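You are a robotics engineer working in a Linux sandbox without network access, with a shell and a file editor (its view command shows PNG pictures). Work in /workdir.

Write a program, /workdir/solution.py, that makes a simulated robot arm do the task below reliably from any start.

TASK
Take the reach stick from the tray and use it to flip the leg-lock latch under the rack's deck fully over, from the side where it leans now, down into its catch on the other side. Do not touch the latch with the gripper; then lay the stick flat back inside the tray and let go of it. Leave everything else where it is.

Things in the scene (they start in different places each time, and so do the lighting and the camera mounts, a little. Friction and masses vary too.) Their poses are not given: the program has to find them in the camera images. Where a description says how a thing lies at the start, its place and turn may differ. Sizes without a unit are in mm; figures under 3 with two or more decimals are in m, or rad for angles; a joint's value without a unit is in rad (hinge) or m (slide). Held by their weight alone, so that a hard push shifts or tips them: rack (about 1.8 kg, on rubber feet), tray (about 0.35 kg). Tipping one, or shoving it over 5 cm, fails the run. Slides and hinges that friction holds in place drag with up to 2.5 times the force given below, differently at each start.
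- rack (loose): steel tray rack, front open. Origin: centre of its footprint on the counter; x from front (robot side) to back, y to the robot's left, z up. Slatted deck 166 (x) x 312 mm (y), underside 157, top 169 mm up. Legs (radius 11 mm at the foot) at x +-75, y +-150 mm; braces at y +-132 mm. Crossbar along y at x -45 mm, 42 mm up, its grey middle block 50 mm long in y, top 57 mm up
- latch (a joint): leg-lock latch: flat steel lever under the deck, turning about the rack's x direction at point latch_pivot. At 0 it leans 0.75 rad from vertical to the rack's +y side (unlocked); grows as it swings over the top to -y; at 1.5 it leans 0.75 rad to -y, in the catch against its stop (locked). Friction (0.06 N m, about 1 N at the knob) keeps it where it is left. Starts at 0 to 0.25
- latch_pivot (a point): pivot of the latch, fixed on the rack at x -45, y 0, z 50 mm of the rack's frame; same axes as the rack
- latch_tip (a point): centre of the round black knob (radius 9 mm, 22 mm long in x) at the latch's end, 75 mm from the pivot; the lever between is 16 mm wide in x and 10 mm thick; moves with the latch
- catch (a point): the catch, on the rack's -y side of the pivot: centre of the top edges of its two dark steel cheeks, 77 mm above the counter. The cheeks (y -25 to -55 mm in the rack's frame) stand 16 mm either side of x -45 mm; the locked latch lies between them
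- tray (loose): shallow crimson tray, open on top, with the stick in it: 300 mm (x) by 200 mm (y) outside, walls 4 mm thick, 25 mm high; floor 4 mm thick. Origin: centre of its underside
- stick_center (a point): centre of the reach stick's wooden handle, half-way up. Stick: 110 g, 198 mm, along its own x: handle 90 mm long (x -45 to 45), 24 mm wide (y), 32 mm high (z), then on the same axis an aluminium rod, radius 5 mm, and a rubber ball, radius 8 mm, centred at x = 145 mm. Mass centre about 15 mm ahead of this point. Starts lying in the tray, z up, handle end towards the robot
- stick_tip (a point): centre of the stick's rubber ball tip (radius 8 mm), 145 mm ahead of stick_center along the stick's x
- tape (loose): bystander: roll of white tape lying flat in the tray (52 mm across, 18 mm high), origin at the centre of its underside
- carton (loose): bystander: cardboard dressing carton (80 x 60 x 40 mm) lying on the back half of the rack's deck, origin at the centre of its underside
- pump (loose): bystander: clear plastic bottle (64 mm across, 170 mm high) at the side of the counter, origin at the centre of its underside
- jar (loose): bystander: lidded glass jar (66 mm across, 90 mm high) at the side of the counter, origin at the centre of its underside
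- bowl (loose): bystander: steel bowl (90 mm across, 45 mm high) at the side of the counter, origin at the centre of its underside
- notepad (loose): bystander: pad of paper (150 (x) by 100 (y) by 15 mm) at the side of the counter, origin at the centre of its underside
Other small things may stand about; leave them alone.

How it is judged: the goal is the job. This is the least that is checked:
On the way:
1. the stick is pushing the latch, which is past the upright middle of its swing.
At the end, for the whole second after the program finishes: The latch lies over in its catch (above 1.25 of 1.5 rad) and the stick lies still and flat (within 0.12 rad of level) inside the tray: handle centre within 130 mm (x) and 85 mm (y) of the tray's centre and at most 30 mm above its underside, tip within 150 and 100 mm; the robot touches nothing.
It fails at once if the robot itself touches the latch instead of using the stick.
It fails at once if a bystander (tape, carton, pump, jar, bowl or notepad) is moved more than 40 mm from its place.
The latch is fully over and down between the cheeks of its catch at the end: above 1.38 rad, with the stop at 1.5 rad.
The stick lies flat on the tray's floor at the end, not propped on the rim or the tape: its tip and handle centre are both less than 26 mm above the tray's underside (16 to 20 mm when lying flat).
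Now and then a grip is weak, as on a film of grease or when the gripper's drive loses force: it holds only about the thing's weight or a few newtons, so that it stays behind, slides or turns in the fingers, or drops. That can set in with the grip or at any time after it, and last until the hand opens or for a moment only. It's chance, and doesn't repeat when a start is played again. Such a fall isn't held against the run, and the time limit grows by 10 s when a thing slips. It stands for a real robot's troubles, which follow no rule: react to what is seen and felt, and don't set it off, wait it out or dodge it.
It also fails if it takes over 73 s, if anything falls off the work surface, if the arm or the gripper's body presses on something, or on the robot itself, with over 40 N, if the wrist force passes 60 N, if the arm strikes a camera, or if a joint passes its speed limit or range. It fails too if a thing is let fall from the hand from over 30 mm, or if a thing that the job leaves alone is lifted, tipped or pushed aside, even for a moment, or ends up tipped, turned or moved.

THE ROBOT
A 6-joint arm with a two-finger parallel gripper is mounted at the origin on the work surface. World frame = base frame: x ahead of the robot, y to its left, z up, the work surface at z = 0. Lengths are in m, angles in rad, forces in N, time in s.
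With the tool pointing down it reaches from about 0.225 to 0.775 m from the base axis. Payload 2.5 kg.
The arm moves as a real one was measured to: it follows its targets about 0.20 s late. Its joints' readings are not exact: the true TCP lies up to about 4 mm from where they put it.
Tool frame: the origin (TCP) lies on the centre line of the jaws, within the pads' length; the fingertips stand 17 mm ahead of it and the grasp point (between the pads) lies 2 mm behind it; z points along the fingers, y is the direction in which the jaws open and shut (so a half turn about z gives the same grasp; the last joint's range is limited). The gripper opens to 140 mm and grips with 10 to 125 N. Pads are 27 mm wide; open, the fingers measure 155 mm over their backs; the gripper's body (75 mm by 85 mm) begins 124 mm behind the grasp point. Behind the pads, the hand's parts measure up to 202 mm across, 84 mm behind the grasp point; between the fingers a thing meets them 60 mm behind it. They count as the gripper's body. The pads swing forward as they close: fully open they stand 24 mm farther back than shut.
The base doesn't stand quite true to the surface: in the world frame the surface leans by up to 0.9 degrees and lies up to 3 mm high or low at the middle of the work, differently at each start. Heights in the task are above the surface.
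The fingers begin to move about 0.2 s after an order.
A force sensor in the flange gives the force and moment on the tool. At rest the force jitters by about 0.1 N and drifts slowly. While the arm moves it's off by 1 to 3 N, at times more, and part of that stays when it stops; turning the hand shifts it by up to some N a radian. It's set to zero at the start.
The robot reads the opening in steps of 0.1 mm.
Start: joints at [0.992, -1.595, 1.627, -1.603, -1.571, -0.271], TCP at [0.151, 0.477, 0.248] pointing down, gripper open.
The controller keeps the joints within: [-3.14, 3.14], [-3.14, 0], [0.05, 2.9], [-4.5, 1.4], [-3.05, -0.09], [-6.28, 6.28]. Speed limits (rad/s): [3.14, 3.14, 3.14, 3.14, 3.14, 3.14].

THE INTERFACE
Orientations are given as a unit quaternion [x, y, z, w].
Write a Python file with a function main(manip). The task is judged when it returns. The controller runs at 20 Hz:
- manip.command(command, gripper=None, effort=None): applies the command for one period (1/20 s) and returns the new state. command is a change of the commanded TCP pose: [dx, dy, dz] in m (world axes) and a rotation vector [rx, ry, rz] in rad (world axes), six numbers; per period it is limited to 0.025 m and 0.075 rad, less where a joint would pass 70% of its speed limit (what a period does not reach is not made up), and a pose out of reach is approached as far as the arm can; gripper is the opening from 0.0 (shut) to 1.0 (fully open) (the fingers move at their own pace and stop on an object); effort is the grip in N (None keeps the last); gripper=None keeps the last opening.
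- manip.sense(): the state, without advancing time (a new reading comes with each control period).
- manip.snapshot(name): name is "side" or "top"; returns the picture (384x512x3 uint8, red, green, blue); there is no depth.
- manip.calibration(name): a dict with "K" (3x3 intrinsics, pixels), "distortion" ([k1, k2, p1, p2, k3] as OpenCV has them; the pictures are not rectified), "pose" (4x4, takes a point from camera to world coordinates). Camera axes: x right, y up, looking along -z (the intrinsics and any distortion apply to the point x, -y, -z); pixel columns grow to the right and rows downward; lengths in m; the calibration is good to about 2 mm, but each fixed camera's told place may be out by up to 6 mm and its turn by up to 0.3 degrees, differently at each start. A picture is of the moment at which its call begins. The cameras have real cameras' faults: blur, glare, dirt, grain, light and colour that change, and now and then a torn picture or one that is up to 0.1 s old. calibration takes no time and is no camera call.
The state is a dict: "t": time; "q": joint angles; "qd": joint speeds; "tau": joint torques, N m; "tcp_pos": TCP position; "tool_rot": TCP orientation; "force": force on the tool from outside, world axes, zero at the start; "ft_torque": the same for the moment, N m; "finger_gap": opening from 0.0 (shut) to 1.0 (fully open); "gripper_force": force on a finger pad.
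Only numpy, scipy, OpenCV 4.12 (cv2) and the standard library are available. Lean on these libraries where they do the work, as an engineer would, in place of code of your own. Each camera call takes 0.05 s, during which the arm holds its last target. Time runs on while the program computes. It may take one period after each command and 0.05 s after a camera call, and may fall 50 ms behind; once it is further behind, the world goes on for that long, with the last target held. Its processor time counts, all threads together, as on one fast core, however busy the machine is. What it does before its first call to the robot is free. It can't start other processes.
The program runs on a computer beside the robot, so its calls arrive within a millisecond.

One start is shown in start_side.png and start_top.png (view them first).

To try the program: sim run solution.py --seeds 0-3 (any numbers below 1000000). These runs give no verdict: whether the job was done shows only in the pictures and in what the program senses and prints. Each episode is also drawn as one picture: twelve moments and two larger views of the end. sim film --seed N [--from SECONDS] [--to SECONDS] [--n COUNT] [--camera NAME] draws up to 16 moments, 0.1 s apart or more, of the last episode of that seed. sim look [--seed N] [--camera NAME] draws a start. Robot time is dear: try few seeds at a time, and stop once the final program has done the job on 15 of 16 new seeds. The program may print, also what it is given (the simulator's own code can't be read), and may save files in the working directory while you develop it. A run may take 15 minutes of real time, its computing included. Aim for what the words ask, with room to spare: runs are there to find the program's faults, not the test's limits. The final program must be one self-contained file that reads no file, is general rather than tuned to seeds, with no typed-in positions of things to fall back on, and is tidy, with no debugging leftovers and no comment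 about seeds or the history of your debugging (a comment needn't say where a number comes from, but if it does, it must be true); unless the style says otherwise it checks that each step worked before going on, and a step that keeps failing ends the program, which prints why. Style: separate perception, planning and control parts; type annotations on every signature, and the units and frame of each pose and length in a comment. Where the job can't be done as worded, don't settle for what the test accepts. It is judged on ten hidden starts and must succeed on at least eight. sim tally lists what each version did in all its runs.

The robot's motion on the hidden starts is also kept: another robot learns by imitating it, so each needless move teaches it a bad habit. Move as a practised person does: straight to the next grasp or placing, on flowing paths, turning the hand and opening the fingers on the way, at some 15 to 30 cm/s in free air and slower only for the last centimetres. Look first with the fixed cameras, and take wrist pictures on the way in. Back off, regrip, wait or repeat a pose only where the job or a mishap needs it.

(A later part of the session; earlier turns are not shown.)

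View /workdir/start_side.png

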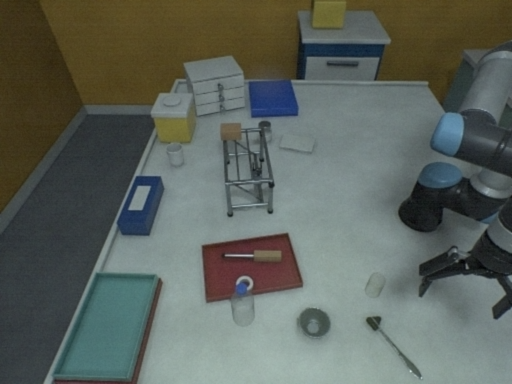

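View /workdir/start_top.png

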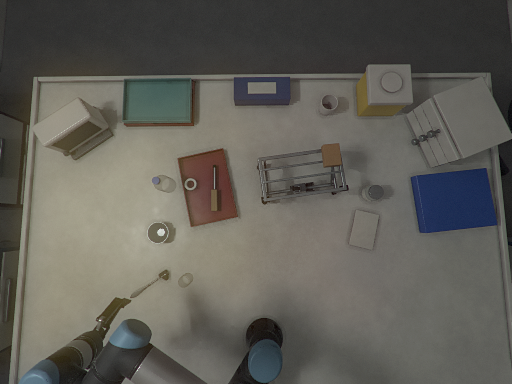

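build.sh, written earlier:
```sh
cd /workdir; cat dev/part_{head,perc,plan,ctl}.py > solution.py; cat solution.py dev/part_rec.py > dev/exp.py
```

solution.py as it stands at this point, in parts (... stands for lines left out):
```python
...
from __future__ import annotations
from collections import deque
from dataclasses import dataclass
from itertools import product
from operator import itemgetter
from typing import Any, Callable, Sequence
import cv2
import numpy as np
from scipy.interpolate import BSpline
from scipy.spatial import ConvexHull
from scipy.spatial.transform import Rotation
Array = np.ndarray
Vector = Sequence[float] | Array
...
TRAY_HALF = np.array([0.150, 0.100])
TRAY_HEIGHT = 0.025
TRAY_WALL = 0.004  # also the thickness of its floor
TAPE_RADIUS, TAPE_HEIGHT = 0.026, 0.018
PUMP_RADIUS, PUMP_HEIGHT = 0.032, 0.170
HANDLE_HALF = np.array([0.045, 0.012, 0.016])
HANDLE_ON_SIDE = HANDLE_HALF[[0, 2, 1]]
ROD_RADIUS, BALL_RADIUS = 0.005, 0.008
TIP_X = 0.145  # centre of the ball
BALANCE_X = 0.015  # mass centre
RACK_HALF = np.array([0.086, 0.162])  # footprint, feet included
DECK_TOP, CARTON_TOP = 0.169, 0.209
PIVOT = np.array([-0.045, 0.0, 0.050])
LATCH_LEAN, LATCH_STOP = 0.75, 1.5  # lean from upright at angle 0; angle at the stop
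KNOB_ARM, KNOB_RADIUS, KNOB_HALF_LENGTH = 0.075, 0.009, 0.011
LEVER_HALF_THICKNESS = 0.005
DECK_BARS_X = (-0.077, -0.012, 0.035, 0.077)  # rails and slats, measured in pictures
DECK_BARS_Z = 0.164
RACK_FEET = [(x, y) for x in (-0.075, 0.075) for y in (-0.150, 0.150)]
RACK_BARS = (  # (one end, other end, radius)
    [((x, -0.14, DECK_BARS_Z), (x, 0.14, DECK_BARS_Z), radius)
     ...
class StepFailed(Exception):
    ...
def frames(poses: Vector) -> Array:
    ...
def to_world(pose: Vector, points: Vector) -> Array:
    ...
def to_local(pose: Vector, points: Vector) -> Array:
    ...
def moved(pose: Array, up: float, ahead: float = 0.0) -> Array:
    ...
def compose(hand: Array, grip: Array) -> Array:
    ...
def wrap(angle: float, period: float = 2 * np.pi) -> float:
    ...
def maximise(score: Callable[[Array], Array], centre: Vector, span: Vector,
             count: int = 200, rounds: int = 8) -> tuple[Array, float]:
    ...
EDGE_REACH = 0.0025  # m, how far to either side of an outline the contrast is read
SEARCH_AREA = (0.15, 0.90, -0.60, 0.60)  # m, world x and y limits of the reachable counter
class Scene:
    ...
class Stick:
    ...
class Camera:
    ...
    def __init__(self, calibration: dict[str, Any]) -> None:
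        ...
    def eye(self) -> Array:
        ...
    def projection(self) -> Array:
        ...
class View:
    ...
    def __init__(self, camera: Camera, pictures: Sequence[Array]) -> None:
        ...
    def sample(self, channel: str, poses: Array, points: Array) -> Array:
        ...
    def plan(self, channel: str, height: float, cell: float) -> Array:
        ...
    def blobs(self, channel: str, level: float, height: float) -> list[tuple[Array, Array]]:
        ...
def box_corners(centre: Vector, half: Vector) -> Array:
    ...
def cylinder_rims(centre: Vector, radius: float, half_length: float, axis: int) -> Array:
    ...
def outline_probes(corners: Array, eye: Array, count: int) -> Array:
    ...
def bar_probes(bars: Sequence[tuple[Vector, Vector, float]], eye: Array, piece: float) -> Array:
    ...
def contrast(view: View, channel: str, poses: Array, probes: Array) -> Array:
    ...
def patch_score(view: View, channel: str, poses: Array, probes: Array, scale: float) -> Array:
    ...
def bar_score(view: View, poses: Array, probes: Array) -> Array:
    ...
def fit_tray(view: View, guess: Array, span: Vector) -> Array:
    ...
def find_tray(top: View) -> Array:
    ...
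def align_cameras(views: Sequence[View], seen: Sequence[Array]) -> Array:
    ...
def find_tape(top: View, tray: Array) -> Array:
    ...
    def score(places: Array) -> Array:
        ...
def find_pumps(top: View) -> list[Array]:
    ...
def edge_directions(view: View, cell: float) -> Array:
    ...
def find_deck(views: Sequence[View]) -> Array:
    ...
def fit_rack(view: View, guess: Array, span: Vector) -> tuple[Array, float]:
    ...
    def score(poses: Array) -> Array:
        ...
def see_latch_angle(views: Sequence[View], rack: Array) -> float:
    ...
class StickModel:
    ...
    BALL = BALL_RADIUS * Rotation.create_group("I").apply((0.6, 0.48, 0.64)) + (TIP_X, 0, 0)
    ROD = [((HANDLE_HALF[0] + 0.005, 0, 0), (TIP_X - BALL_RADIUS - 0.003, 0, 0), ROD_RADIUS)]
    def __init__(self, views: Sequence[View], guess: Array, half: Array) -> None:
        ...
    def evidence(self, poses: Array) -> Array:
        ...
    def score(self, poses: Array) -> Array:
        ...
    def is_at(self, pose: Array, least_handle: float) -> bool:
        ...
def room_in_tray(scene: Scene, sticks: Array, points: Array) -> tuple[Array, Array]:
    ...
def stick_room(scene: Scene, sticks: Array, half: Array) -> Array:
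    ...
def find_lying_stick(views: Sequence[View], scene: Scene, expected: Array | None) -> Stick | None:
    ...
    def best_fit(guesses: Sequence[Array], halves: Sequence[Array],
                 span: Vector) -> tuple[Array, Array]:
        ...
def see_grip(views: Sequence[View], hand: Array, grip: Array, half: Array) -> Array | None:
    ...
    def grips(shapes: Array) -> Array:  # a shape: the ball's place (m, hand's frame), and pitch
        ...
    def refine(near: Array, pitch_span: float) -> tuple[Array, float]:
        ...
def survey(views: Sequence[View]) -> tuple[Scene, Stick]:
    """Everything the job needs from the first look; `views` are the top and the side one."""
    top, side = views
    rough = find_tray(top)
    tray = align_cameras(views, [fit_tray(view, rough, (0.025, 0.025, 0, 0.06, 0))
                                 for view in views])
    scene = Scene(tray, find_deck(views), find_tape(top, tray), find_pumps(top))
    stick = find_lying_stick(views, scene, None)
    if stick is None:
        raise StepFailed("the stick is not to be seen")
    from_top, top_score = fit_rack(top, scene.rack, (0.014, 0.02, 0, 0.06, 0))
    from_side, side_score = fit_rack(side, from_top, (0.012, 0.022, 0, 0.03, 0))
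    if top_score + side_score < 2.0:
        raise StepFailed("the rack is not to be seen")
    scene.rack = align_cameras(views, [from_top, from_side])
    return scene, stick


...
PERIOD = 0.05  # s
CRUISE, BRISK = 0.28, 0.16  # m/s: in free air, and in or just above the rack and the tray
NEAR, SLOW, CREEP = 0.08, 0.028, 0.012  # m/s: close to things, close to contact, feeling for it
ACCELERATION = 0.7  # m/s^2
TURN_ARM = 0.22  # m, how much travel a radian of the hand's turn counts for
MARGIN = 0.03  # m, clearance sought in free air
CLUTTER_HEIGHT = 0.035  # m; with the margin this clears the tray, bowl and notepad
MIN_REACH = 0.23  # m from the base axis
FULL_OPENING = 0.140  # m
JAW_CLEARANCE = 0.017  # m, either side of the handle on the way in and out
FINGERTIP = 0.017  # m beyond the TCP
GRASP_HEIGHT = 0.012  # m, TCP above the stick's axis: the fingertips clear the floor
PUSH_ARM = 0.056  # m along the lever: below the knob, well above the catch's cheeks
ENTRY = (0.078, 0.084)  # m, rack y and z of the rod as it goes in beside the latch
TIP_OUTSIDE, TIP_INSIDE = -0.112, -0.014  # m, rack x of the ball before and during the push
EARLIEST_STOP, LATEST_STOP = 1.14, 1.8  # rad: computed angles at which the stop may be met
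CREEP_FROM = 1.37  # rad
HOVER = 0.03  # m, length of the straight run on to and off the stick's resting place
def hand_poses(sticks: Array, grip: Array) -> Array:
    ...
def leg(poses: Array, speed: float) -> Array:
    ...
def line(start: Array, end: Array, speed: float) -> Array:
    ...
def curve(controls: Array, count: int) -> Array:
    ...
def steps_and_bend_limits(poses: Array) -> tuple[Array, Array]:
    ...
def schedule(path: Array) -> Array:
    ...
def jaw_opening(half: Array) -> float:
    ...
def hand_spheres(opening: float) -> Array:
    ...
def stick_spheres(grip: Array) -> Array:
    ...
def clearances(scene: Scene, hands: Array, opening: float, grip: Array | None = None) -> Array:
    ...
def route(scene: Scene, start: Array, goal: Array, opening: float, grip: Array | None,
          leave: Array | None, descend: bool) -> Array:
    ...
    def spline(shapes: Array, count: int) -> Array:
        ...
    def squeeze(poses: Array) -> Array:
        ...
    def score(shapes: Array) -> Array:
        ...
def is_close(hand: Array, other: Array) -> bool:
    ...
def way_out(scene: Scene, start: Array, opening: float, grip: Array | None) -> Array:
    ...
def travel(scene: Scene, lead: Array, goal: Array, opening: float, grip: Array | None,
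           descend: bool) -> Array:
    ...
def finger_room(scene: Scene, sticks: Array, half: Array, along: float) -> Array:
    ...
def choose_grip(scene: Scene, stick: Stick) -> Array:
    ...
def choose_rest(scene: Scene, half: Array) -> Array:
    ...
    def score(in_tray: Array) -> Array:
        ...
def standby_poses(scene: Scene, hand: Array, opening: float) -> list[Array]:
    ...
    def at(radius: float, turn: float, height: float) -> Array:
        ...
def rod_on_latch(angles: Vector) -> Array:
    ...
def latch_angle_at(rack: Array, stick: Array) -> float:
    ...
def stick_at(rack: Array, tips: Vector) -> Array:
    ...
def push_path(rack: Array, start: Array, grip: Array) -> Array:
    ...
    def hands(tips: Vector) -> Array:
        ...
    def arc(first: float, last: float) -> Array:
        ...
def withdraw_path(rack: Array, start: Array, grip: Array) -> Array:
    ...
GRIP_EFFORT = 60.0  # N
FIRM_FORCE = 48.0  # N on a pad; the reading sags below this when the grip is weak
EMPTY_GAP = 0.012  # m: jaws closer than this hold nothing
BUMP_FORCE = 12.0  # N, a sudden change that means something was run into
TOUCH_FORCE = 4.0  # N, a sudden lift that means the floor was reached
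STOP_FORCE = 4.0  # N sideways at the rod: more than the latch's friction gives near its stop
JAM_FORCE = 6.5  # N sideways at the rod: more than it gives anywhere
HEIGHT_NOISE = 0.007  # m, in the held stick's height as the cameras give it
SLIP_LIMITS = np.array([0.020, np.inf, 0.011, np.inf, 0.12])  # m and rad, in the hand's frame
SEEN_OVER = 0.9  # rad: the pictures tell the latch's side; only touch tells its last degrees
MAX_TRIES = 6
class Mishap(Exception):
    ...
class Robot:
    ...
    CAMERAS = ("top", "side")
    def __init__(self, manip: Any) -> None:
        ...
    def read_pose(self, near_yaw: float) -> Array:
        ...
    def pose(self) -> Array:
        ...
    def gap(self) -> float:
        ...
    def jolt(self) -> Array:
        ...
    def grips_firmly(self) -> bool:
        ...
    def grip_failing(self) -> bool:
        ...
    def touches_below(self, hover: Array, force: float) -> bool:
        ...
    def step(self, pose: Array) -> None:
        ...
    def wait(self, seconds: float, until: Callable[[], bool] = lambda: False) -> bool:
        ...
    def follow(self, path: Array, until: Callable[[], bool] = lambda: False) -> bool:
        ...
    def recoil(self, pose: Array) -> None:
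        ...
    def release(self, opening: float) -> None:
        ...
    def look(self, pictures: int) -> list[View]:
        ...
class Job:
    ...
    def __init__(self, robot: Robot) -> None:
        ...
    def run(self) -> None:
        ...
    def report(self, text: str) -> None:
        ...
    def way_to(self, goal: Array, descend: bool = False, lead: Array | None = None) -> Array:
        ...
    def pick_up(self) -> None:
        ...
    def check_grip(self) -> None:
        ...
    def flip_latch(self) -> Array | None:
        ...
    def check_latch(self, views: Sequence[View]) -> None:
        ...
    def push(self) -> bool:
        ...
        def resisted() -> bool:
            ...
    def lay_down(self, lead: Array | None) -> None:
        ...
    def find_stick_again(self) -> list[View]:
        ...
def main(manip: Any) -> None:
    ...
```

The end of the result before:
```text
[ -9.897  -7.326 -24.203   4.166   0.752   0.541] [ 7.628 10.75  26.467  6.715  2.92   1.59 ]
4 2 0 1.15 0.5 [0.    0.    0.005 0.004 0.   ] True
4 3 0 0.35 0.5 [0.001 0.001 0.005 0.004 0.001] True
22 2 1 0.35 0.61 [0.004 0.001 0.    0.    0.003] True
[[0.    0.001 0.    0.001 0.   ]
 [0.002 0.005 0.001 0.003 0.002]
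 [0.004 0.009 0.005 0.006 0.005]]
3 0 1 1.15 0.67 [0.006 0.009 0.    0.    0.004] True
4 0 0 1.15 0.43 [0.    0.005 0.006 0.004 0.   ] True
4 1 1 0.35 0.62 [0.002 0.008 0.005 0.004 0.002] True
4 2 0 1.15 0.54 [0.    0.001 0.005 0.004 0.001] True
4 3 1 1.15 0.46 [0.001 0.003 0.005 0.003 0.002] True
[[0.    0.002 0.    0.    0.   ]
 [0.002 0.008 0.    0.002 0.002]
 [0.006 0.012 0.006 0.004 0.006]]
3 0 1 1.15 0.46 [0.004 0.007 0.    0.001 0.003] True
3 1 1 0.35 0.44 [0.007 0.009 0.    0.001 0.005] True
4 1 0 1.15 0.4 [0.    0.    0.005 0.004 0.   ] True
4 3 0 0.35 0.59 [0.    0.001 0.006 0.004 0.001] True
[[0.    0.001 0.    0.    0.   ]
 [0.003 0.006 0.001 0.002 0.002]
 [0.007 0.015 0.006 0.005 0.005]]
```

```bash
cd /workdir/dev; sed -i 's/top_score + side_score < 2.0/top_score + side_score < 2.5/' part_perc.py; bash build.sh; cd ..; wc solution.py; awk 'length>100{print FILENAME": "FNR": "length}' solution.py; sed -n '135,800p' solution.py | head -c 29000
```

```bash
cd /workdir; sed -n '/^def clearances/,/^# Control/p' solution.py
```

```text
 1152  7151 57133 solution.py
solution.py: 331: 101
solution.py: 734: 101
solution.py: 933: 102
solution.py: 1115: 101
EDGE_REACH = 0.0025  # m, how far to either side of an outline the contrast is read
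SEARCH_AREA = (0.15, 0.90, -0.60, 0.60)  # m, world x and y limits of the reachable counter


@dataclass
class Scene:
    """The things that stay where they are."""

    tray: Array  # pose
    rack: Array  # pose
    tape: Array  # m, world: centre of its top face
    pumps: list[Array]  # m, world x and y


@dataclass
class Stick:
    """The stick where it lies."""

    pose: Array  # of the handle's centre
    half: Array  # m, half the handle's length, width and height as it lies
    in_tray: bool  # flat on the tray's floor, on neither the rim nor the tape


class Camera:
    """A fixed camera's pinhole model, valid for its rectified pictures."""

    def __init__(self, calibration: dict[str, Any]) -> None:
        self.intrinsics = np.asarray(calibration["K"], float)
        # OpenCV camera axes to world (m)
        self.frame = np.asarray(calibration["pose"], float) @ np.diag([1.0, -1.0, -1.0, 1.0])
        self.maps = cv2.initUndistortRectifyMap(
            self.intrinsics, np.asarray(calibration["distortion"], float), None,
            self.intrinsics, (512, 384), cv2.CV_32FC1)

    @property
    def eye(self) -> Array:
        """The camera's place (m, world)."""
        return self.frame[:3, 3]

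    @property
    def projection(self) -> Array:
        """3x4 matrix from world points (m) to pixels."""
        return self.intrinsics @ np.linalg.inv(self.frame)[:3]


class View:
    """A rectified picture, split into channels that are relative to the counter's colour."""

    def __init__(self, camera: Camera, pictures: Sequence[Array]) -> None:
        self.camera = camera
        picture = pictures[0]
        if len(pictures) == 3:  # their median drops a torn picture
            a, b, c = pictures
            picture = np.maximum(np.minimum(a, b), np.minimum(np.maximum(a, b), c))
        picture = cv2.remap(picture, *camera.maps, cv2.INTER_CUBIC)
        counter = np.median(picture[100:300:4, 130:400:4].reshape(-1, 3), axis=0)
        red, green, blue = (cv2.GaussianBlur(plane.astype(np.float32), (3, 3), 0.5) / float(level)
                            for plane, level in zip(cv2.split(picture), counter))
        grey = (red + green + blue) / 3
        self.channels = {
            "dark": -np.log(grey + 0.1),
            "white": np.minimum(green, blue),
            "crimson": red - 2 * green + blue,
            "wood": np.maximum(np.minimum(green, red) - blue, 0) / (grey + 0.4),
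            "blue": (blue - red) / (grey + 0.4),
        }

    def sample(self, channel: str, poses: Array, points: Array) -> Array:
        """Values (n, m) at m points (m, own frame) of a thing put in each of n poses."""
        matrices = (self.camera.projection @ frames(poses)).astype(np.float32)
        homogeneous = np.vstack([points.T, np.ones(len(points))]).astype(np.float32)
        u, v, w = matrices.transpose(1, 0, 2) @ homogeneous
        return cv2.remap(self.channels[channel], u / w, v / w, cv2.INTER_LINEAR,
                         borderMode=cv2.BORDER_REPLICATE)

    def plan(self, channel: str, height: float, cell: float) -> Array:
        """Map of the search area at `height` (m) in cells of `cell` (m); x along the rows."""
        x0, x1, y0, y1 = SEARCH_AREA
        to_plane = np.array([[cell, 0, x0], [0, cell, y0], [0, 0, height], [0, 0, 1]])
        return cv2.warpPerspective(
            self.channels[channel], self.camera.projection @ to_plane,
            (round((x1 - x0) / cell), round((y1 - y0) / cell)),
            flags=cv2.INTER_LINEAR | cv2.WARP_INVERSE_MAP, borderMode=cv2.BORDER_REPLICATE)

    def blobs(self, channel: str, level: float, height: float) -> list[tuple[Array, Array]]:
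        """Patches above `level`, taken to lie at `height` (m), as (pose, length and width in m)."""
        cell = 0.003
        mask = cv2.GaussianBlur(self.plan(channel, height, cell), (0, 0), 1.0) > level
        contours, _ = cv2.findContours(mask.astype(np.uint8), cv2.RETR_EXTERNAL,
                                       cv2.CHAIN_APPROX_SIMPLE)
        found = []
        for centre, size, degrees in map(cv2.minAreaRect, contours):
            yaw = wrap(np.radians(degrees + 90 * (size[0] < size[1])), np.pi)
            place = np.array(SEARCH_AREA[::2]) + cell * np.array(centre)
            found.append((np.array([*place, height, yaw, 0.0]), cell * (np.sort(size)[::-1] + 1)))
        return found


def box_corners(centre: Vector, half: Vector) -> Array:
    """Corners of a box (m)."""
    return np.asarray(centre) + np.asarray(half) * np.array(list(product((-1, 1), repeat=3)))


def cylinder_rims(centre: Vector, radius: float, half_length: float, axis: int) -> Array:
    """Points (m) on both rims of a cylinder along coordinate axis number `axis`."""
    rims = [(end, radius * np.cos(angle), radius * np.sin(angle))
            for end in (-half_length, half_length) for angle in np.arange(12) * np.pi / 6]
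    return np.asarray(centre) + np.roll(rims, axis, axis=1)


def outline_probes(corners: Array, eye: Array, count: int) -> Array:
    """Points just inside, then just outside a convex part's outline (m, the part's frame)."""
    rays = corners - eye
    axes = np.linalg.svd(rays.mean(axis=0)[None])[2]
    seen = (rays @ axes[1:].T) / (rays @ axes[0])[:, None]
    loop = ConvexHull(seen).vertices
    loop = np.append(loop, loop[0])
    run = np.append(0, np.cumsum(np.linalg.norm(np.diff(seen[loop], axis=0), axis=1)))
    at = (np.arange(count) + 0.5) / count * run[-1]
    points = np.column_stack([np.interp(at, run, column) for column in corners[loop].T])
    normals = np.cross(np.diff(corners[loop], axis=0)[np.searchsorted(run, at) - 1], points - eye)
    normals /= np.linalg.norm(normals, axis=1, keepdims=True)
    normals *= np.sign(np.sum(normals * (points - corners.mean(axis=0)), axis=1, keepdims=True))
    return np.vstack([points - EDGE_REACH * normals, points + EDGE_REACH * normals])


def bar_probes(bars: Sequence[tuple[Vector, Vector, float]], eye: Array, piece: float) -> Array:
    """Like outline_probes, for both flanks of round bars, with 4 points per `piece` (m)."""
    inside, outside = [], []
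    for start, end, radius in bars:
        axis = np.subtract(end, start)
        count = 4 * max(1, round(np.linalg.norm(axis) / piece))
        points = start + np.outer((np.arange(count) + 0.5) / count, axis)
        normals = np.cross(axis, points - eye)
        normals /= np.linalg.norm(normals, axis=1, keepdims=True)
        for side in (-normals, normals):
            inside.append(points + (radius - EDGE_REACH) * side)
            outside.append(points + (radius + EDGE_REACH) * side)
    return np.vstack(inside + outside)


def contrast(view: View, channel: str, poses: Array, probes: Array) -> Array:
    """Inside minus outside, for each pose and each run of 4 probes."""
    inside, outside = np.hsplit(view.sample(channel, poses, probes), 2)
    step = inside - outside
    return (step[:, 0::4] + step[:, 1::4] + step[:, 2::4] + step[:, 3::4]) / 4


def patch_score(view: View, channel: str, poses: Array, probes: Array, scale: float) -> Array:
    """Evidence for a part that stands out in `channel`; contrast above `scale` counts less."""
    return np.arcsinh(contrast(view, channel, poses, probes) / scale).mean(axis=1)


def bar_score(view: View, poses: Array, probes: Array) -> Array:
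    """Evidence for shiny bars, which may be lighter or darker than what lies behind them."""
    return np.log1p((contrast(view, "dark", poses, probes) / 0.05) ** 2).mean(axis=1)


def fit_tray(view: View, guess: Array, span: Vector) -> Array:
    """The tray's pose as one camera sees it, within `span` of the pose `guess`."""
    corners = box_corners((0, 0, TRAY_HEIGHT / 2), (*TRAY_HALF, TRAY_HEIGHT / 2))
    probes = outline_probes(corners, to_local(guess, view.camera.eye), 128)
    return maximise(lambda poses: patch_score(view, "crimson", poses, probes, 0.05),
                    guess, span, count=120)[0]


def find_tray(top: View) -> Array:
    """The tray's rough pose; glare may wash out part of it."""
    patches = [(np.abs(size - 2 * TRAY_HALF).sum(), pose * (1, 1, 0, 1, 1))
               for level in (0.06, 0.12, 0.24)
               for pose, size in top.blobs("crimson", level, TRAY_HEIGHT)]
    misfit, pose = min(patches, key=itemgetter(0), default=(np.inf, None))
    if misfit > 0.12:
        raise StepFailed("the tray is not to be seen")
    return pose if misfit < 0.02 else fit_tray(top, pose, (0.05, 0.05, 0, 0.3, 0))


def align_cameras(views: Sequence[View], seen: Sequence[Array]) -> Array:
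    """Shift the cameras to agree on a thing each has `seen` at a pose; gives the mean pose.

    The cameras' errors are independent, so the mean is better than either, and afterwards
    things close to this one can be triangulated relative to it.
    """
    mean = np.mean(seen, axis=0)
    for view, pose in zip(views, seen):
        view.camera.frame[:2, 3] += mean[:2] - pose[:2]
    return mean


def find_tape(top: View, tray: Array) -> Array:
    """Centre of the tape's top face (m, world)."""
    angles = np.arange(16) * np.pi / 8
    ring = np.column_stack([np.cos(angles), np.sin(angles), np.zeros(16)])

    def score(places: Array) -> Array:
        poses = np.pad(to_world(tray, places), ((0, 0), (0, 2)))
        band, hole = (top.sample("white", poses, TAPE_RADIUS * share * ring) for share in (0.8, 0.3))
        return band.mean(axis=1) - band.std(axis=1) - hole.mean(axis=1)

    place, found = maximise(score, (0, 0, TRAY_WALL + TAPE_HEIGHT),
                            (*(TRAY_HALF - TAPE_RADIUS), 0), count=500)
    if found < 0.1:
        raise StepFailed("the tape is not to be seen in the tray")
    return to_world(tray, place)


def find_pumps(top: View) -> list[Array]:
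    """Places (m, world x and y) of whatever looks like the tall bottle's blue cap."""
    return [pose[:2] for pose, size in top.blobs("blue", 0.12, PUMP_HEIGHT - 0.01)
            if size[1] > 0.015 and size[0] < 0.05]


def edge_directions(view: View, cell: float) -> Array:
    """Map at the deck's height of the cosine and sine of twice the gradient's direction.

    The doubled angle makes both flanks of a bar count alike.
    """
    plan = cv2.GaussianBlur(view.plan("dark", DECK_BARS_Z, cell), (0, 0), 0.5)
    gx, gy = cv2.Sobel(plan, cv2.CV_32F, 1, 0), cv2.Sobel(plan, cv2.CV_32F, 0, 1)
    power = gx * gx + gy * gy
    power += 9 * np.median(power)
    return np.array([cv2.GaussianBlur(part / power, (0, 0), 0.9)
                     for part in (gx * gx - gy * gy, 2 * gx * gy)])


def find_deck(views: Sequence[View]) -> Array:
    """The rack's rough pose, from the edges of its deck; its open front faces the robot."""
    cell = 0.005  # m
    cos2, sin2 = sum(edge_directions(view, cell) for view in views)
    shape = np.array(cos2.shape[::-1])
    size = 2 * (max(cos2.shape),)
    length, width = round(0.30 / cell), round(0.15 / cell)
    candidates = []
    for yaw in np.arange(-1.2, 1.21, 0.06):
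        turn = cv2.getRotationMatrix2D(tuple(shape / 2), np.degrees(yaw), 1)
        turn[:, 2] += (size - shape) / 2
        across = cv2.warpAffine(cv2.addWeighted(cos2, np.cos(2 * yaw), sin2, np.sin(2 * yaw), 0),
                                turn, size)
        rails, ends = cv2.blur(across, (1, length + 1)), -cv2.blur(across, (width + 1, 1))
        score = (sum(np.roll(rails, -round(x / cell), axis=1) for x in DECK_BARS_X)
                 + sum(np.roll(ends, side * width, axis=0) for side in (-1, 1)))
        _, best, _, where = cv2.minMaxLoc(score)
        place = SEARCH_AREA[::2] + cell * (cv2.invertAffineTransform(turn) @ (*where, 1))
        candidates.append((best, *place, 0.0, yaw, 0.0))
    return np.array(max(candidates)[1:])


def fit_rack(view: View, guess: Array, span: Vector) -> tuple[Array, float]:
    """The rack's pose as one camera sees it, within `span` of the pose `guess`, and its score."""
    eye = to_local(guess, view.camera.eye)
    bars = bar_probes(RACK_BARS, eye, 0.05)
    towards = 0.008 * eye[:2] / np.hypot(*eye[:2])
    toes = np.insert(RACK_FEET + towards, 2, 0.005, axis=1)  # the black feet's near sides

    def score(poses: Array) -> Array:
        return bar_score(view, poses, bars) + view.sample("dark", poses, toes).mean(axis=1)

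    return maximise(score, guess, span, count=300)


def see_latch_angle(views: Sequence[View], rack: Array) -> float:
    """The latch's rough angle (rad), from where its black knob is."""
    angles = np.linspace(0, LATCH_STOP, 31)
    lean = LATCH_LEAN - angles
    knobs = PIVOT + KNOB_ARM * np.column_stack([0 * lean, np.sin(lean), np.cos(lean)])
    poses = np.column_stack([to_world(rack, knobs), np.tile(rack[3:], (len(angles), 1))])
    knob = cylinder_rims((0, 0, 0), KNOB_RADIUS, KNOB_HALF_LENGTH, 0)
    score = 0
    for view in views:
        probes = outline_probes(knob, to_local(poses[15], view.camera.eye), 24)
        score += (patch_score(view, "dark", poses, probes, 0.2)
                  + view.sample("dark", poses, 0.5 * knob).mean(axis=1))
    return float(angles[np.argmax(score)])


class StickModel:
    """Rates poses of the stick near the pose `guess`; `half` is half the handle's size (m)."""

    BALL = BALL_RADIUS * Rotation.create_group("I").apply((0.6, 0.48, 0.64)) + (TIP_X, 0, 0)
    ROD = [((HANDLE_HALF[0] + 0.005, 0, 0), (TIP_X - BALL_RADIUS - 0.003, 0, 0), ROD_RADIUS)]

    def __init__(self, views: Sequence[View], guess: Array, half: Array) -> None:
        eyes = [to_local(guess, view.camera.eye) for view in views]
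        self.parts = [(view, outline_probes(box_corners((0, 0, 0), half), eye, 48),
                       bar_probes(self.ROD, eye, 0.03), outline_probes(self.BALL, eye, 16))
                      for view, eye in zip(views, eyes)]

    def evidence(self, poses: Array) -> Array:
        """Evidence by view, by part (handle, rod, ball) and by pose."""
        return np.array([(patch_score(view, "wood", poses, handle, 0.03),
                          0.3 * bar_score(view, poses, rod),
                          0.5 * patch_score(view, "dark", poses, ball, 0.1))
                         for view, handle, rod, ball in self.parts])

    def score(self, poses: Array) -> Array:
        """All the evidence for each pose."""
        return self.evidence(poses).sum(axis=(0, 1))

    def is_at(self, pose: Array, least_handle: float) -> bool:
        """Whether rod and ball show at this pose, and the handle with at least this evidence."""
        handle, rod, ball = self.evidence(pose[None])[..., 0].max(axis=0)
        return handle > least_handle and rod > 0.25 and rod + ball > 1.1


def room_in_tray(scene: Scene, sticks: Array, points: Array) -> tuple[Array, Array]:
    """How far (m) inside the tray's walls, and from the tape, points on a stick come to lie.

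    `points` are in the stick's frame (m); the results have a row for each pose in `sticks`.
    """
    frame = frames(sticks)
    places = points @ frame[:, :3, :3].transpose(0, 2, 1) + frame[:, None, :3, 3]
    inside = TRAY_HALF - TRAY_WALL - np.abs(to_local(scene.tray, places)[..., :2])
    return (inside.min(axis=-1),
            np.linalg.norm((places - scene.tape)[..., :2], axis=-1) - TAPE_RADIUS)


def stick_room(scene: Scene, sticks: Array, half: Array) -> Array:
    """The space (m) between the stick and the tray's walls or the tape, for each pose."""
    outline = [(x, side * half[1], 0) for x in (-half[0], 0, half[0]) for side in (-1, 1)]
    outline += [(x, side * ROD_RADIUS, 0) for x in (0.07, 0.095, 0.12, TIP_X + BALL_RADIUS)
                for side in (-1, 1)]
    return np.minimum(*room_in_tray(scene, sticks, np.array(outline))).min(axis=1)


def find_lying_stick(views: Sequence[View], scene: Scene, expected: Array | None) -> Stick | None:
    """The stick wherever it lies; it is also sought at the pose `expected`, if there is one."""
    def best_fit(guesses: Sequence[Array], halves: Sequence[Array],
                 span: Vector) -> tuple[Array, Array]:
        fits = [(*maximise(StickModel(views, guess, half).score, guess, span, count=80), half)
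                for guess, half in product(guesses, halves)]
        pose, _, half = max(fits, key=itemgetter(1))
        return pose, half

    if expected is None:  # comb the tray for its shape, in case glare hides the wood's colour
        middle = moved(scene.tray, TRAY_WALL + HANDLE_HALF[2], -TIP_X / 3)
        expected, _ = maximise(StickModel(views, middle, HANDLE_HALF).score, middle,
                               (0.07, 0.07, 0, 0.6, 0), count=600, rounds=5)
    guesses = [expected]
    for pose, size in views[0].blobs("wood", 0.08, 0.03):
        if 0.06 < size[0] < 0.11 and 0.015 < size[1] < 0.05:
            guesses += [np.array([*pose[:2], 0.02, wrap(pose[3] + turn), 0]) for turn in (0, np.pi)]
    pose, _ = best_fit(guesses, [HANDLE_HALF], (0.012, 0.012, 0.01, 0.12, 0))
    pose, half = best_fit([pose], [HANDLE_HALF, HANDLE_ON_SIDE], (0.004, 0.004, 0.004, 0.04, 0))
    # Clear of the walls and the tape it can only lie flat; anywhere else it may be propped up.
    in_tray = bool(stick_room(scene, pose[None], half)[0] > -0.002)
    if not in_tray:
        pose, _ = best_fit([moved(pose, 0.01)], [half], (0.012, 0.012, 0.025, 0.1, 0.45))
    if not StickModel(views, pose, half).is_at(pose, 0.5):
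        return None
    if abs(pose[4]) < 0.08:
        pose[4] = 0.0
    floor = TRAY_WALL * np.all(np.abs(to_local(scene.tray, pose[:3])[:2]) < TRAY_HALF)
    lowest = floor + half[2] + half[0] * abs(np.sin(pose[4]))
    # The pictures' height is rough, and too deep a grasp is felt whereas too shallow a one is not.
    pose[2] = lowest if in_tray else max(lowest, pose[2] - 0.007)
    return Stick(pose, half, in_tray)


def see_grip(views: Sequence[View], hand: Array, grip: Array, half: Array) -> Array | None:
    """The stick's pose in the hand's frame, last known as `grip`; None if it doesn't show."""
    def grips(shapes: Array) -> Array:  # a shape: the ball's place (m, hand's frame), and pitch
        axes = np.column_stack([np.cos(shapes[:, 3]), 0 * shapes[:, 3], -np.sin(shapes[:, 3])])
        return np.column_stack([shapes[:, :3] - TIP_X * axes, 0 * shapes[:, 3], shapes[:, 3]])

    def refine(near: Array, pitch_span: float) -> tuple[Array, float]:
        model = StickModel(views, compose(hand, near), half)
        shape, found = maximise(lambda shapes: model.score(compose(hand, grips(shapes))),
                                (*to_world(near, (TIP_X, 0, 0)), near[4]),
                                (0.012, 0.011, 0.012, pitch_span), count=80)
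        fitted = grips(shape[None])[0]
        return fitted, found if model.is_at(compose(hand, fitted), 0.2) else -np.inf

    anywhere = StickModel(views, compose(hand, grip), half)
    rough, _ = maximise(lambda batch: anywhere.score(compose(hand, batch)),
                        (-0.005, 0, -0.01, 0, 0), (0.045, 0.008, 0.03, 0, 0.9), count=400)
    (kept, kept_score), (slipped, slipped_score) = refine(grip, 0.0), refine(rough, 0.08)
    if max(kept_score, slipped_score) == -np.inf:
        return None
    return slipped if slipped_score > kept_score + 0.5 else kept


def survey(views: Sequence[View]) -> tuple[Scene, Stick]:
    """Everything the job needs from the first look; `views` are the top and the side one."""
    top, side = views
    rough = find_tray(top)
    tray = align_cameras(views, [fit_tray(view, rough, (0.025, 0.025, 0, 0.06, 0))
                                 for view in views])
    scene = Scene(tray, find_deck(views), find_tape(top, tray), find_pumps(top))
    stick = find_lying_stick(views, scene, None)
    if stick is None:
        raise StepFailed("the stick is not to be seen")
    from_top, top_score = fit_rack(top, scene.rack, (0.014, 0.02, 0, 0.06, 0))
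    from_side, side_score = fit_rack(side, from_top, (0.012, 0.022, 0, 0.03, 0))
    if top_score + side_score < 2.5:
        raise StepFailed("the rack is not to be seen")
    scene.rack = align_cameras(views, [from_top, from_side])
    return scene, stick


# ======================================================================================
# Planning: paths are dense rows of (pose, speed limit in m/s)
# ======================================================================================

PERIOD = 0.05  # s
CRUISE, BRISK = 0.28, 0.16  # m/s: in free air, and in or just above the rack and the tray
NEAR, SLOW, CREEP = 0.08, 0.028, 0.012  # m/s: close to things, close to contact, feeling for it
ACCELERATION = 0.7  # m/s^2
TURN_ARM = 0.22  # m, how much travel a radian of the hand's turn counts for
MARGIN = 0.03  # m, clearance sought in free air
CLUTTER_HEIGHT = 0.035  # m; with the margin this clears the tray, bowl and notepad
MIN_REACH = 0.23  # m from the base axis

FULL_OPENING = 0.140  # m
JAW_CLEARANCE = 0.017  # m, either side of the handle on the way in and out
FINGERTIP = 0.017  # m beyond the TCP
GRASP_HEIGHT = 0.012  # m, TCP above the stick's axis: the fingertips clear the floor

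PUSH_ARM = 0.056  # m along the lever: below the knob, well above the catch's cheeks
ENTRY = (0.078, 0.084)  # m, rack y and z of the rod as it goes in beside the latch
TIP_OUTSIDE, TIP_INSIDE = -0.112, -0.014  # m, rack x of the ball before and during the push
EARLIEST_STOP, LATEST_STOP = 1.14, 1.8  # rad: computed angles at which the stop may be met
CREEP_FROM = 1.37  # rad
HOVER = 0.03  # m, length of the straight run on to and off the stick's resting place


def hand_poses(sticks: Array, grip: Array) -> Array:
    """Poses of the hand that bring the stick to `sticks`; the inverse of compose."""
    hands = np.array(sticks, float)
    hands[..., 3:] -= grip[3:]
    hands[..., :3] -= frames(hands)[..., :3, :3] @ grip[:3]
    return hands


def leg(poses: Array, speed: float) -> Array:
    """A path through the given poses at up to `speed` (m/s)."""
    return np.column_stack([poses, np.full(len(poses), speed)])


def line(start: Array, end: Array, speed: float) -> Array:
    """A straight path between two poses."""
    return leg(np.linspace(start, end, 20), speed)


def curve(controls: Array, count: int) -> Array:
    """Points on the clamped B-spline with the given control rows (..., rows, columns)."""
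    rows = controls.shape[-2]
    degree = min(3, rows - 1)
    knots = np.pad(np.linspace(0, 1, rows - degree + 1), degree, mode="edge")
    return BSpline(knots, np.eye(rows), degree)(np.linspace(0, 1, count)) @ controls


def steps_and_bend_limits(poses: Array) -> tuple[Array, Array]:
    """Lengths (m) of the steps between poses, and the speed (m/s) each bend between allows."""
    steps = np.diff(poses * (1, 1, 1, TURN_ARM, TURN_ARM), axis=-2)
    lengths = np.linalg.norm(steps, axis=-1) + 1e-9
    bends = np.linalg.norm(np.diff(steps / lengths[..., None], axis=-2), axis=-1) + 1e-9
    return lengths, np.sqrt(ACCELERATION * (lengths[..., 1:] + lengths[..., :-1]) / 2 / bends)


def schedule(path: Array) -> Array:
    """One pose per control period along `path`, from rest to rest."""
    path = path[np.append(True, steps_and_bend_limits(path[:, :5])[0] > 1e-6)]
    if len(path) < 3:
        return path[-1:, :5]
    lengths, bend_limits = steps_and_bend_limits(path[:, :5])
    limits = np.minimum(path[:, 5], np.pad(bend_limits, 1))
    run = np.append(0, np.cumsum(lengths))
    speeds = np.sqrt(np.min(limits ** 2 + 2 * ACCELERATION * np.abs(run[:, None] - run), axis=1))
    times = np.append(0, np.cumsum(2 * lengths / (speeds[1:] + speeds[:-1])))
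    ticks = np.linspace(0, times[-1], int(np.ceil(times[-1] / PERIOD)) + 1)[1:]
    return np.column_stack([np.interp(ticks, times, column) for column in path[:, :5].T])


def jaw_opening(half: Array) -> float:
    """The opening (m) with which to take or leave a handle of half size `half` (m)."""
    return 2 * (half[1] + JAW_CLEARANCE)


def hand_spheres(opening: float) -> Array:
    """Rows of (x, y, z, radius) (m, hand's frame) that cover the hand at this opening (m)."""
    spheres = [(0, 0, 0.16, 0.058)]
    for side in (-1, 1):
        spheres += [(0, side * opening / 2, -0.003, 0.016),
                    (0, side * (opening / 2 + 0.008), 0.04, 0.022),
                    (0, side * (0.04 + opening / 4), 0.085, 0.028)]
    return np.array(spheres)


def stick_spheres(grip: Array) -> Array:
    """Like hand_spheres, for the stick held at the pose `grip` in the hand's frame."""
    return np.array([(*to_world(grip, (x, 0, 0)), radius)
                     for x, radius in ((-0.035, 0.02), (0.06, 0.012), (0.1, 0.01), (TIP_X, 0.01))])


def clearances(scene: Scene, hands: Array, opening: float, grip: Array | None = None) -> Array:
    """For each hand pose, its least distance (m) to the tall things, the clutter and the base.

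    A held stick could drop, so no height counts as clearing the tall things with it.
    """
    spheres = hand_spheres(opening)
    is_hand = np.ones(len(spheres), bool)
    if grip is not None:
        spheres = np.vstack([spheres, stick_spheres(grip)])
        is_hand = np.pad(is_hand, (0, len(spheres) - len(is_hand)))
    frame = frames(hands)
    x, y, z = np.moveaxis(frame[..., :3, :3] @ spheres[:, :3].T + frame[..., :3, 3:], -2, 0)
    carton = moved(scene.rack, 0, RACK_HALF[0] / 2)
    boxes = [(scene.rack, *RACK_HALF, DECK_TOP), (carton, 0.06, RACK_HALF[1], CARTON_TOP)]
    boxes += [((*place, 0, 0), PUMP_RADIUS, PUMP_RADIUS, PUMP_HEIGHT) for place in scene.pumps]
    distance = np.inf
    for pose, half_x, half_y, top in boxes:
        cos, sin, dx, dy = np.cos(pose[3]), np.sin(pose[3]), x - pose[0], y - pose[1]
        gaps = np.array([np.abs(cos * dx + sin * dy) - half_x,
                         np.abs(cos * dy - sin * dx) - half_y, np.where(is_hand, z - top, -1.0)])
        outside = np.sqrt(np.sum(np.maximum(gaps, 0) ** 2, axis=0))
        distance = np.minimum(distance, outside + np.minimum(gaps.max(axis=0), 0))
    return np.stack([np.min(distance - spheres[:, 3], axis=-1),
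                     np.min(z - spheres[:, 3], axis=-1) - CLUTTER_HEIGHT,
                     np.hypot(hands[..., 0], hands[..., 1]) - MIN_REACH], axis=-1)


def route(scene: Scene, start: Array, goal: Array, opening: float, grip: Array | None,
          leave: Array | None, descend: bool) -> Array:
    """The quickest smooth, clear path between two hand poses, with the jaws at `opening` (m).

    It starts in the world direction `leave`, if given; with `descend` it ends along the fingers.
    """
    arrive = frames(goal)[:3, 2] if descend else None

    def spline(shapes: Array, count: int) -> Array:
        """A shape: shift of the middle (m, world), its turn (rad), the run of both ends (m)."""
        rows = np.tile([start, start, (start + goal) / 2, goal, goal], (len(shapes), 1, 1))
        rows[:, 2, :4] += shapes[:, :4]
        for row, direction, run in ((1, leave, shapes[:, 4:5]), (3, arrive, shapes[:, 5:6])):
            if direction is None:
                rows[:, row] += 0.4 * (rows[:, 2] - rows[:, row])
            else:
                rows[:, row, :3] += run * direction
        return curve(rows, count)

    # An end may itself lie inside the margin; the allowance for that fades along the way.
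    allowed = np.maximum(MARGIN - clearances(scene, np.array([start, goal]), opening, grip), 0)

    def squeeze(poses: Array) -> Array:
        """How far (m) each path cuts into the margin."""
        fade = np.maximum(1 - np.linspace(0, 4, poses.shape[1]), 0)[:, None]
        wanted = MARGIN - fade * allowed[0] - fade[::-1] * allowed[1]
        return np.max(wanted - clearances(scene, poses, opening, grip), axis=(1, 2), initial=0)

    def score(shapes: Array) -> Array:
        poses = spline(shapes, 24)
        lengths, bend_limits = steps_and_bend_limits(poses)
        speeds = np.minimum(CRUISE, np.pad(bend_limits, ((0, 0), (1, 0)), "edge"))
        climb = 0 if grip is None else poses[..., 2].max(axis=1)
        return -np.sum(lengths / speeds, axis=1) - 3 * climb - 5000 * squeeze(poses) ** 2

    for reach in (0.12, 0.25, 0.4):  # m, how far the middle may be shifted
        span = (reach, reach, reach if grip is None else 0.06, 2 * reach, 0.045, 0.055)
        shape, _ = maximise(score, (-reach / 2, 0, 0.05, 0, 0.06, 0.07), span, count=60, rounds=7)
        poses = spline(shape[None], 120)
        if squeeze(poses)[0] < 0.012:
            return leg(poses[0], CRUISE)
    raise StepFailed("there is no clear way for the hand")


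def is_close(hand: Array, other: Array) -> bool:
    """Whether two hand poses are about one above the other and face the same way."""
    return np.hypot(*(hand - other)[:2]) < 0.04 and abs(hand[3] - other[3]) < 0.2


def way_out(scene: Scene, start: Array, opening: float, grip: Array | None) -> Array:
    """The path, if any, that frees the hand: back if the rod is under the rack, up if it is low."""
    back = -frames(start)[:3, 0]
```

```text
def clearances(scene: Scene, hands: Array, opening: float, grip: Array | None = None) -> Array:
    """For each hand pose, its least distance (m) to the tall things, the clutter and the base.

    A held stick could drop, so no height counts as clearing the tall things with it.
    """
    spheres = hand_spheres(opening)
    is_hand = np.ones(len(spheres), bool)
    if grip is not None:
        spheres = np.vstack([spheres, stick_spheres(grip)])
        is_hand = np.pad(is_hand, (0, len(spheres) - len(is_hand)))
    frame = frames(hands)
    x, y, z = np.moveaxis(frame[..., :3, :3] @ spheres[:, :3].T + frame[..., :3, 3:], -2, 0)
    carton = moved(scene.rack, 0, RACK_HALF[0] / 2)
    boxes = [(scene.rack, *RACK_HALF, DECK_TOP), (carton, 0.06, RACK_HALF[1], CARTON_TOP)]
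    boxes += [((*place, 0, 0), PUMP_RADIUS, PUMP_RADIUS, PUMP_HEIGHT) for place in scene.pumps]
    distance = np.inf
    for pose, half_x, half_y, top in boxes:
        cos, sin, dx, dy = np.cos(pose[3]), np.sin(pose[3]), x - pose[0], y - pose[1]
        gaps = np.array([np.abs(cos * dx + sin * dy) - half_x,
                         np.abs(cos * dy - sin * dx) - half_y, np.where(is_hand, z - top, -1.0)])
        outside = np.sqrt(np.sum(np.maximum(gaps, 0) ** 2, axis=0))
        distance = np.minimum(distance, outside + np.minimum(gaps.max(axis=0), 0))
    return np.stack([np.min(distance - spheres[:, 3], axis=-1),
                     np.min(z - spheres[:, 3], axis=-1) - CLUTTER_HEIGHT,
                     np.hypot(hands[..., 0], hands[..., 1]) - MIN_REACH], axis=-1)


def route(scene: Scene, start: Array, goal: Array, opening: float, grip: Array | None,
          leave: Array | None, descend: bool) -> Array:
    """The quickest smooth, clear path between two hand poses, with the jaws at `opening` (m).

    It starts in the world direction `leave`, if given; with `descend` it ends along the fingers.
    """
    arrive = frames(goal)[:3, 2] if descend else None

    def spline(shapes: Array, count: int) -> Array:
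        """A shape: shift of the middle (m, world), its turn (rad), the run of both ends (m)."""
        rows = np.tile([start, start, (start + goal) / 2, goal, goal], (len(shapes), 1, 1))
        rows[:, 2, :4] += shapes[:, :4]
        for row, direction, run in ((1, leave, shapes[:, 4:5]), (3, arrive, shapes[:, 5:6])):
            if direction is None:
                rows[:, row] += 0.4 * (rows[:, 2] - rows[:, row])
            else:
                rows[:, row, :3] += run * direction
        return curve(rows, count)

    # An end may itself lie inside the margin; the allowance for that fades along the way.
    allowed = np.maximum(MARGIN - clearances(scene, np.array([start, goal]), opening, grip), 0)

    def squeeze(poses: Array) -> Array:
        """How far (m) each path cuts into the margin."""
        fade = np.maximum(1 - np.linspace(0, 4, poses.shape[1]), 0)[:, None]
        wanted = MARGIN - fade * allowed[0] - fade[::-1] * allowed[1]
        return np.max(wanted - clearances(scene, poses, opening, grip), axis=(1, 2), initial=0)

    def score(shapes: Array) -> Array:
        poses = spline(shapes, 24)
        lengths, bend_limits = steps_and_bend_limits(poses)
        speeds = np.minimum(CRUISE, np.pad(bend_limits, ((0, 0), (1, 0)), "edge"))
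        climb = 0 if grip is None else poses[..., 2].max(axis=1)
        return -np.sum(lengths / speeds, axis=1) - 3 * climb - 5000 * squeeze(poses) ** 2

    for reach in (0.12, 0.25, 0.4):  # m, how far the middle may be shifted
        span = (reach, reach, reach if grip is None else 0.06, 2 * reach, 0.045, 0.055)
        shape, _ = maximise(score, (-reach / 2, 0, 0.05, 0, 0.06, 0.07), span, count=60, rounds=7)
        poses = spline(shape[None], 120)
        if squeeze(poses)[0] < 0.012:
            return leg(poses[0], CRUISE)
    raise StepFailed("there is no clear way for the hand")


def is_close(hand: Array, other: Array) -> bool:
    """Whether two hand poses are about one above the other and face the same way."""
    return np.hypot(*(hand - other)[:2]) < 0.04 and abs(hand[3] - other[3]) < 0.2


def way_out(scene: Scene, start: Array, opening: float, grip: Array | None) -> Array:
    """The path, if any, that frees the hand: back if the rod is under the rack, up if it is low."""
    back = -frames(start)[:3, 0]
    back[2] = max(back[2], 0)  # never down into the counter
    shifts = np.outer(np.arange(0, 0.2, 0.01), back) + (0, 0, 0.006)
    backs = start + np.pad(shifts, ((0, 0), (0, 2)))
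    free = 0 if grip is None else np.argmax(clearances(scene, backs, opening, grip)[:, 0] > 0.005)
    if free > 0:
        corners = np.array([start, *backs[[0, 0, free, free]], moved(backs[free], HOVER)])
        return leg(curve(corners, 40), NEAR)
    if start[2] < CLUTTER_HEIGHT + FINGERTIP:
        return line(start, moved(start, HOVER), BRISK)
    return leg(start[None], BRISK)


def travel(scene: Scene, lead: Array, goal: Array, opening: float, grip: Array | None,
           descend: bool) -> Array:
    """The path `lead`, flowing on to the hand pose `goal`."""
    start = lead[-1, :5]
    if is_close(start, goal):
        return np.vstack([lead, line(start, goal, BRISK)])
    leave = None
    if len(lead) > 1:
        leave = lead[-1, :3] - lead[-2, :3]
        leave /= np.linalg.norm(leave)
    return np.vstack([lead, route(scene, start, goal, opening, grip, leave, descend)])


def finger_room(scene: Scene, sticks: Array, half: Array, along: float) -> Array:
    """Like stick_room, for the ground the fingers cover when they grasp at the stick's x `along`."""
    reach = np.linspace(half[1], jaw_opening(half) / 2 + 0.008, 4)
    swept = np.array([(along + x, side * y, 0) for x in (-0.014, 0, 0.014) for y in reach
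                      for side in (-1, 1)])
    inside, from_tape = room_in_tray(scene, sticks, swept)
    from_walls = np.maximum(inside.min(axis=1), -inside.max(axis=1) - TRAY_WALL)
    return np.minimum(from_walls, from_tape.min(axis=1))


def choose_grip(scene: Scene, stick: Stick) -> Array:
    """The stick's pose in the hand's frame: at its balance, unless the fingers lack room there."""
    places = BALANCE_X + 0.005 * np.arange(-9, 4)
    room = np.array([finger_room(scene, stick.pose[None], stick.half, x)[0] for x in places])
    best = np.argmax(np.minimum(room, 0.008) - 0.1 * np.abs(places - BALANCE_X))
    height = GRASP_HEIGHT - (HANDLE_HALF[2] - stick.half[2])
    if room[best] < 0:  # hemmed in: keep the fingertips above the walls
        height = max(height, TRAY_HEIGHT + 0.002 + FINGERTIP - stick.pose[2])
    return np.array([-places[best], 0, -height, 0, 0])


def choose_rest(scene: Scene, half: Array) -> Array:
    """Pose at which to lay the stick: room all round, and little travel and turn to get there."""
    front = to_world(scene.rack, (TIP_OUTSIDE - TIP_X, 0, 0))

    def score(in_tray: Array) -> Array:
        poses = compose(scene.tray, in_tray)
        hands = hand_poses(poses, np.array([-BALANCE_X, 0, -GRASP_HEIGHT, 0, 0]))
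        room = np.minimum.reduce([stick_room(scene, poses, half),
                                  finger_room(scene, poses, half, BALANCE_X),
                                  clearances(scene, hands, jaw_opening(half))[:, 0]])
        effort = (np.linalg.norm(poses[:, :3] - front, axis=1)
                  + TURN_ARM * np.abs(poses[:, 3] - scene.rack[3]))
        return np.minimum(room, MARGIN) - 0.02 * effort

    best, _ = maximise(score, (-0.05, 0, TRAY_WALL + half[2], 0, 0), (0.04, 0.06, 0, 0.4, 0),
                       count=80, rounds=6)
    return compose(scene.tray, best)


def standby_poses(scene: Scene, hand: Array, opening: float) -> list[Array]:
    """Poses that take the empty hand ever further out of the cameras' view of what is below it."""
    radius, bearing = np.hypot(*hand[:2]), np.arctan2(hand[1], hand[0])
    least, high = MIN_REACH + 2 * MARGIN, CARTON_TOP + MARGIN + FINGERTIP

    def at(radius: float, turn: float, height: float) -> Array:
        return np.array([radius * np.cos(bearing + turn), radius * np.sin(bearing + turn), height,
                         hand[3] + turn, 0])

    back = at(max(radius - 0.15, least), 0, 0.14)
    if clearances(scene, back, opening)[0] < MARGIN:
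        back[2] = high
    return [back, at(least, -0.6, high), at(least, 0.8, high)]


def rod_on_latch(angles: Vector) -> Array:
    """The rod's centre (m, rack y and z) as it bears on the lever at these latch angles."""
    lean = LATCH_LEAN - np.asarray(angles)
    offset = LEVER_HALF_THICKNESS + ROD_RADIUS
    return PIVOT[1:] + np.stack([PUSH_ARM * np.sin(lean) + offset * np.cos(lean),
                                 PUSH_ARM * np.cos(lean) - offset * np.sin(lean)], axis=-1)


def latch_angle_at(rack: Array, stick: Array) -> float:
    """The latch angle at which the lever bears on the rod of a stick with this pose."""
    _, y, z = to_local(rack, to_world(stick, (TIP_X + PIVOT[0] - TIP_INSIDE, 0, 0))) - PIVOT
    offset = LEVER_HALF_THICKNESS + ROD_RADIUS
    return float(LATCH_LEAN - np.arctan2(y, z) + np.arctan2(offset, PUSH_ARM))


def stick_at(rack: Array, tips: Vector) -> Array:
    """Level poses of the stick, along the rack's x, with its ball at `tips` (m, rack's frame)."""
    centres = to_world(rack, np.subtract(tips, (TIP_X, 0, 0)))
    return np.concatenate([centres, np.broadcast_to(rack[3:], centres.shape[:-1] + (2,))], axis=-1)


def push_path(rack: Array, start: Array, grip: Array) -> Array:
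    """From the hand pose `start`: in beside the latch, then round its pivot to beyond the stop."""
    def hands(tips: Vector) -> Array:
        return hand_poses(stick_at(rack, tips), grip)

    def arc(first: float, last: float) -> Array:
        return hands(np.insert(rod_on_latch(np.linspace(first, last, 30)), 0, TIP_INSIDE, axis=1))

    swing = arc(0.1, EARLIEST_STOP)
    lead = swing[0] + 6 * (swing[0] - swing[1])
    way_in = hands([(x, *ENTRY) for x in (TIP_OUTSIDE + 0.025, TIP_INSIDE - 0.02, TIP_INSIDE)])
    return np.vstack([leg(curve(np.vstack([start, way_in, lead, swing[0]]), 60), BRISK),
                      leg(swing, NEAR), leg(arc(EARLIEST_STOP, CREEP_FROM), SLOW),
                      leg(arc(CREEP_FROM, LATEST_STOP), CREEP)])


def withdraw_path(rack: Array, start: Array, grip: Array) -> Array:
    """From the hand pose `start`: off the lever, then back along the stick and out of the rack."""
    lean = min(LATCH_LEAN - latch_angle_at(rack, compose(start, grip)), 0)
    away = 0.012 * np.array([0, np.cos(lean), -np.sin(lean)])
    off = start + np.pad(frames(rack)[:3, :3] @ away, (0, 2))
    stick = compose(off, grip)
    depth = max(to_local(rack, to_world(stick, (TIP_X, 0, 0)))[0] - TIP_OUTSIDE, 0.001)
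    out = np.pad(-depth / np.cos(stick[4]) * frames(stick)[:3, 0], (0, 2))
    out[2] = max(out[2], CLUTTER_HEIGHT + MARGIN + FINGERTIP - off[2])
    return leg(curve(np.array([start, off, off, off + 0.3 * out, off + out]), 50), BRISK)


# ======================================================================================
# Control: the robot's motions and senses, then the job's steps
```

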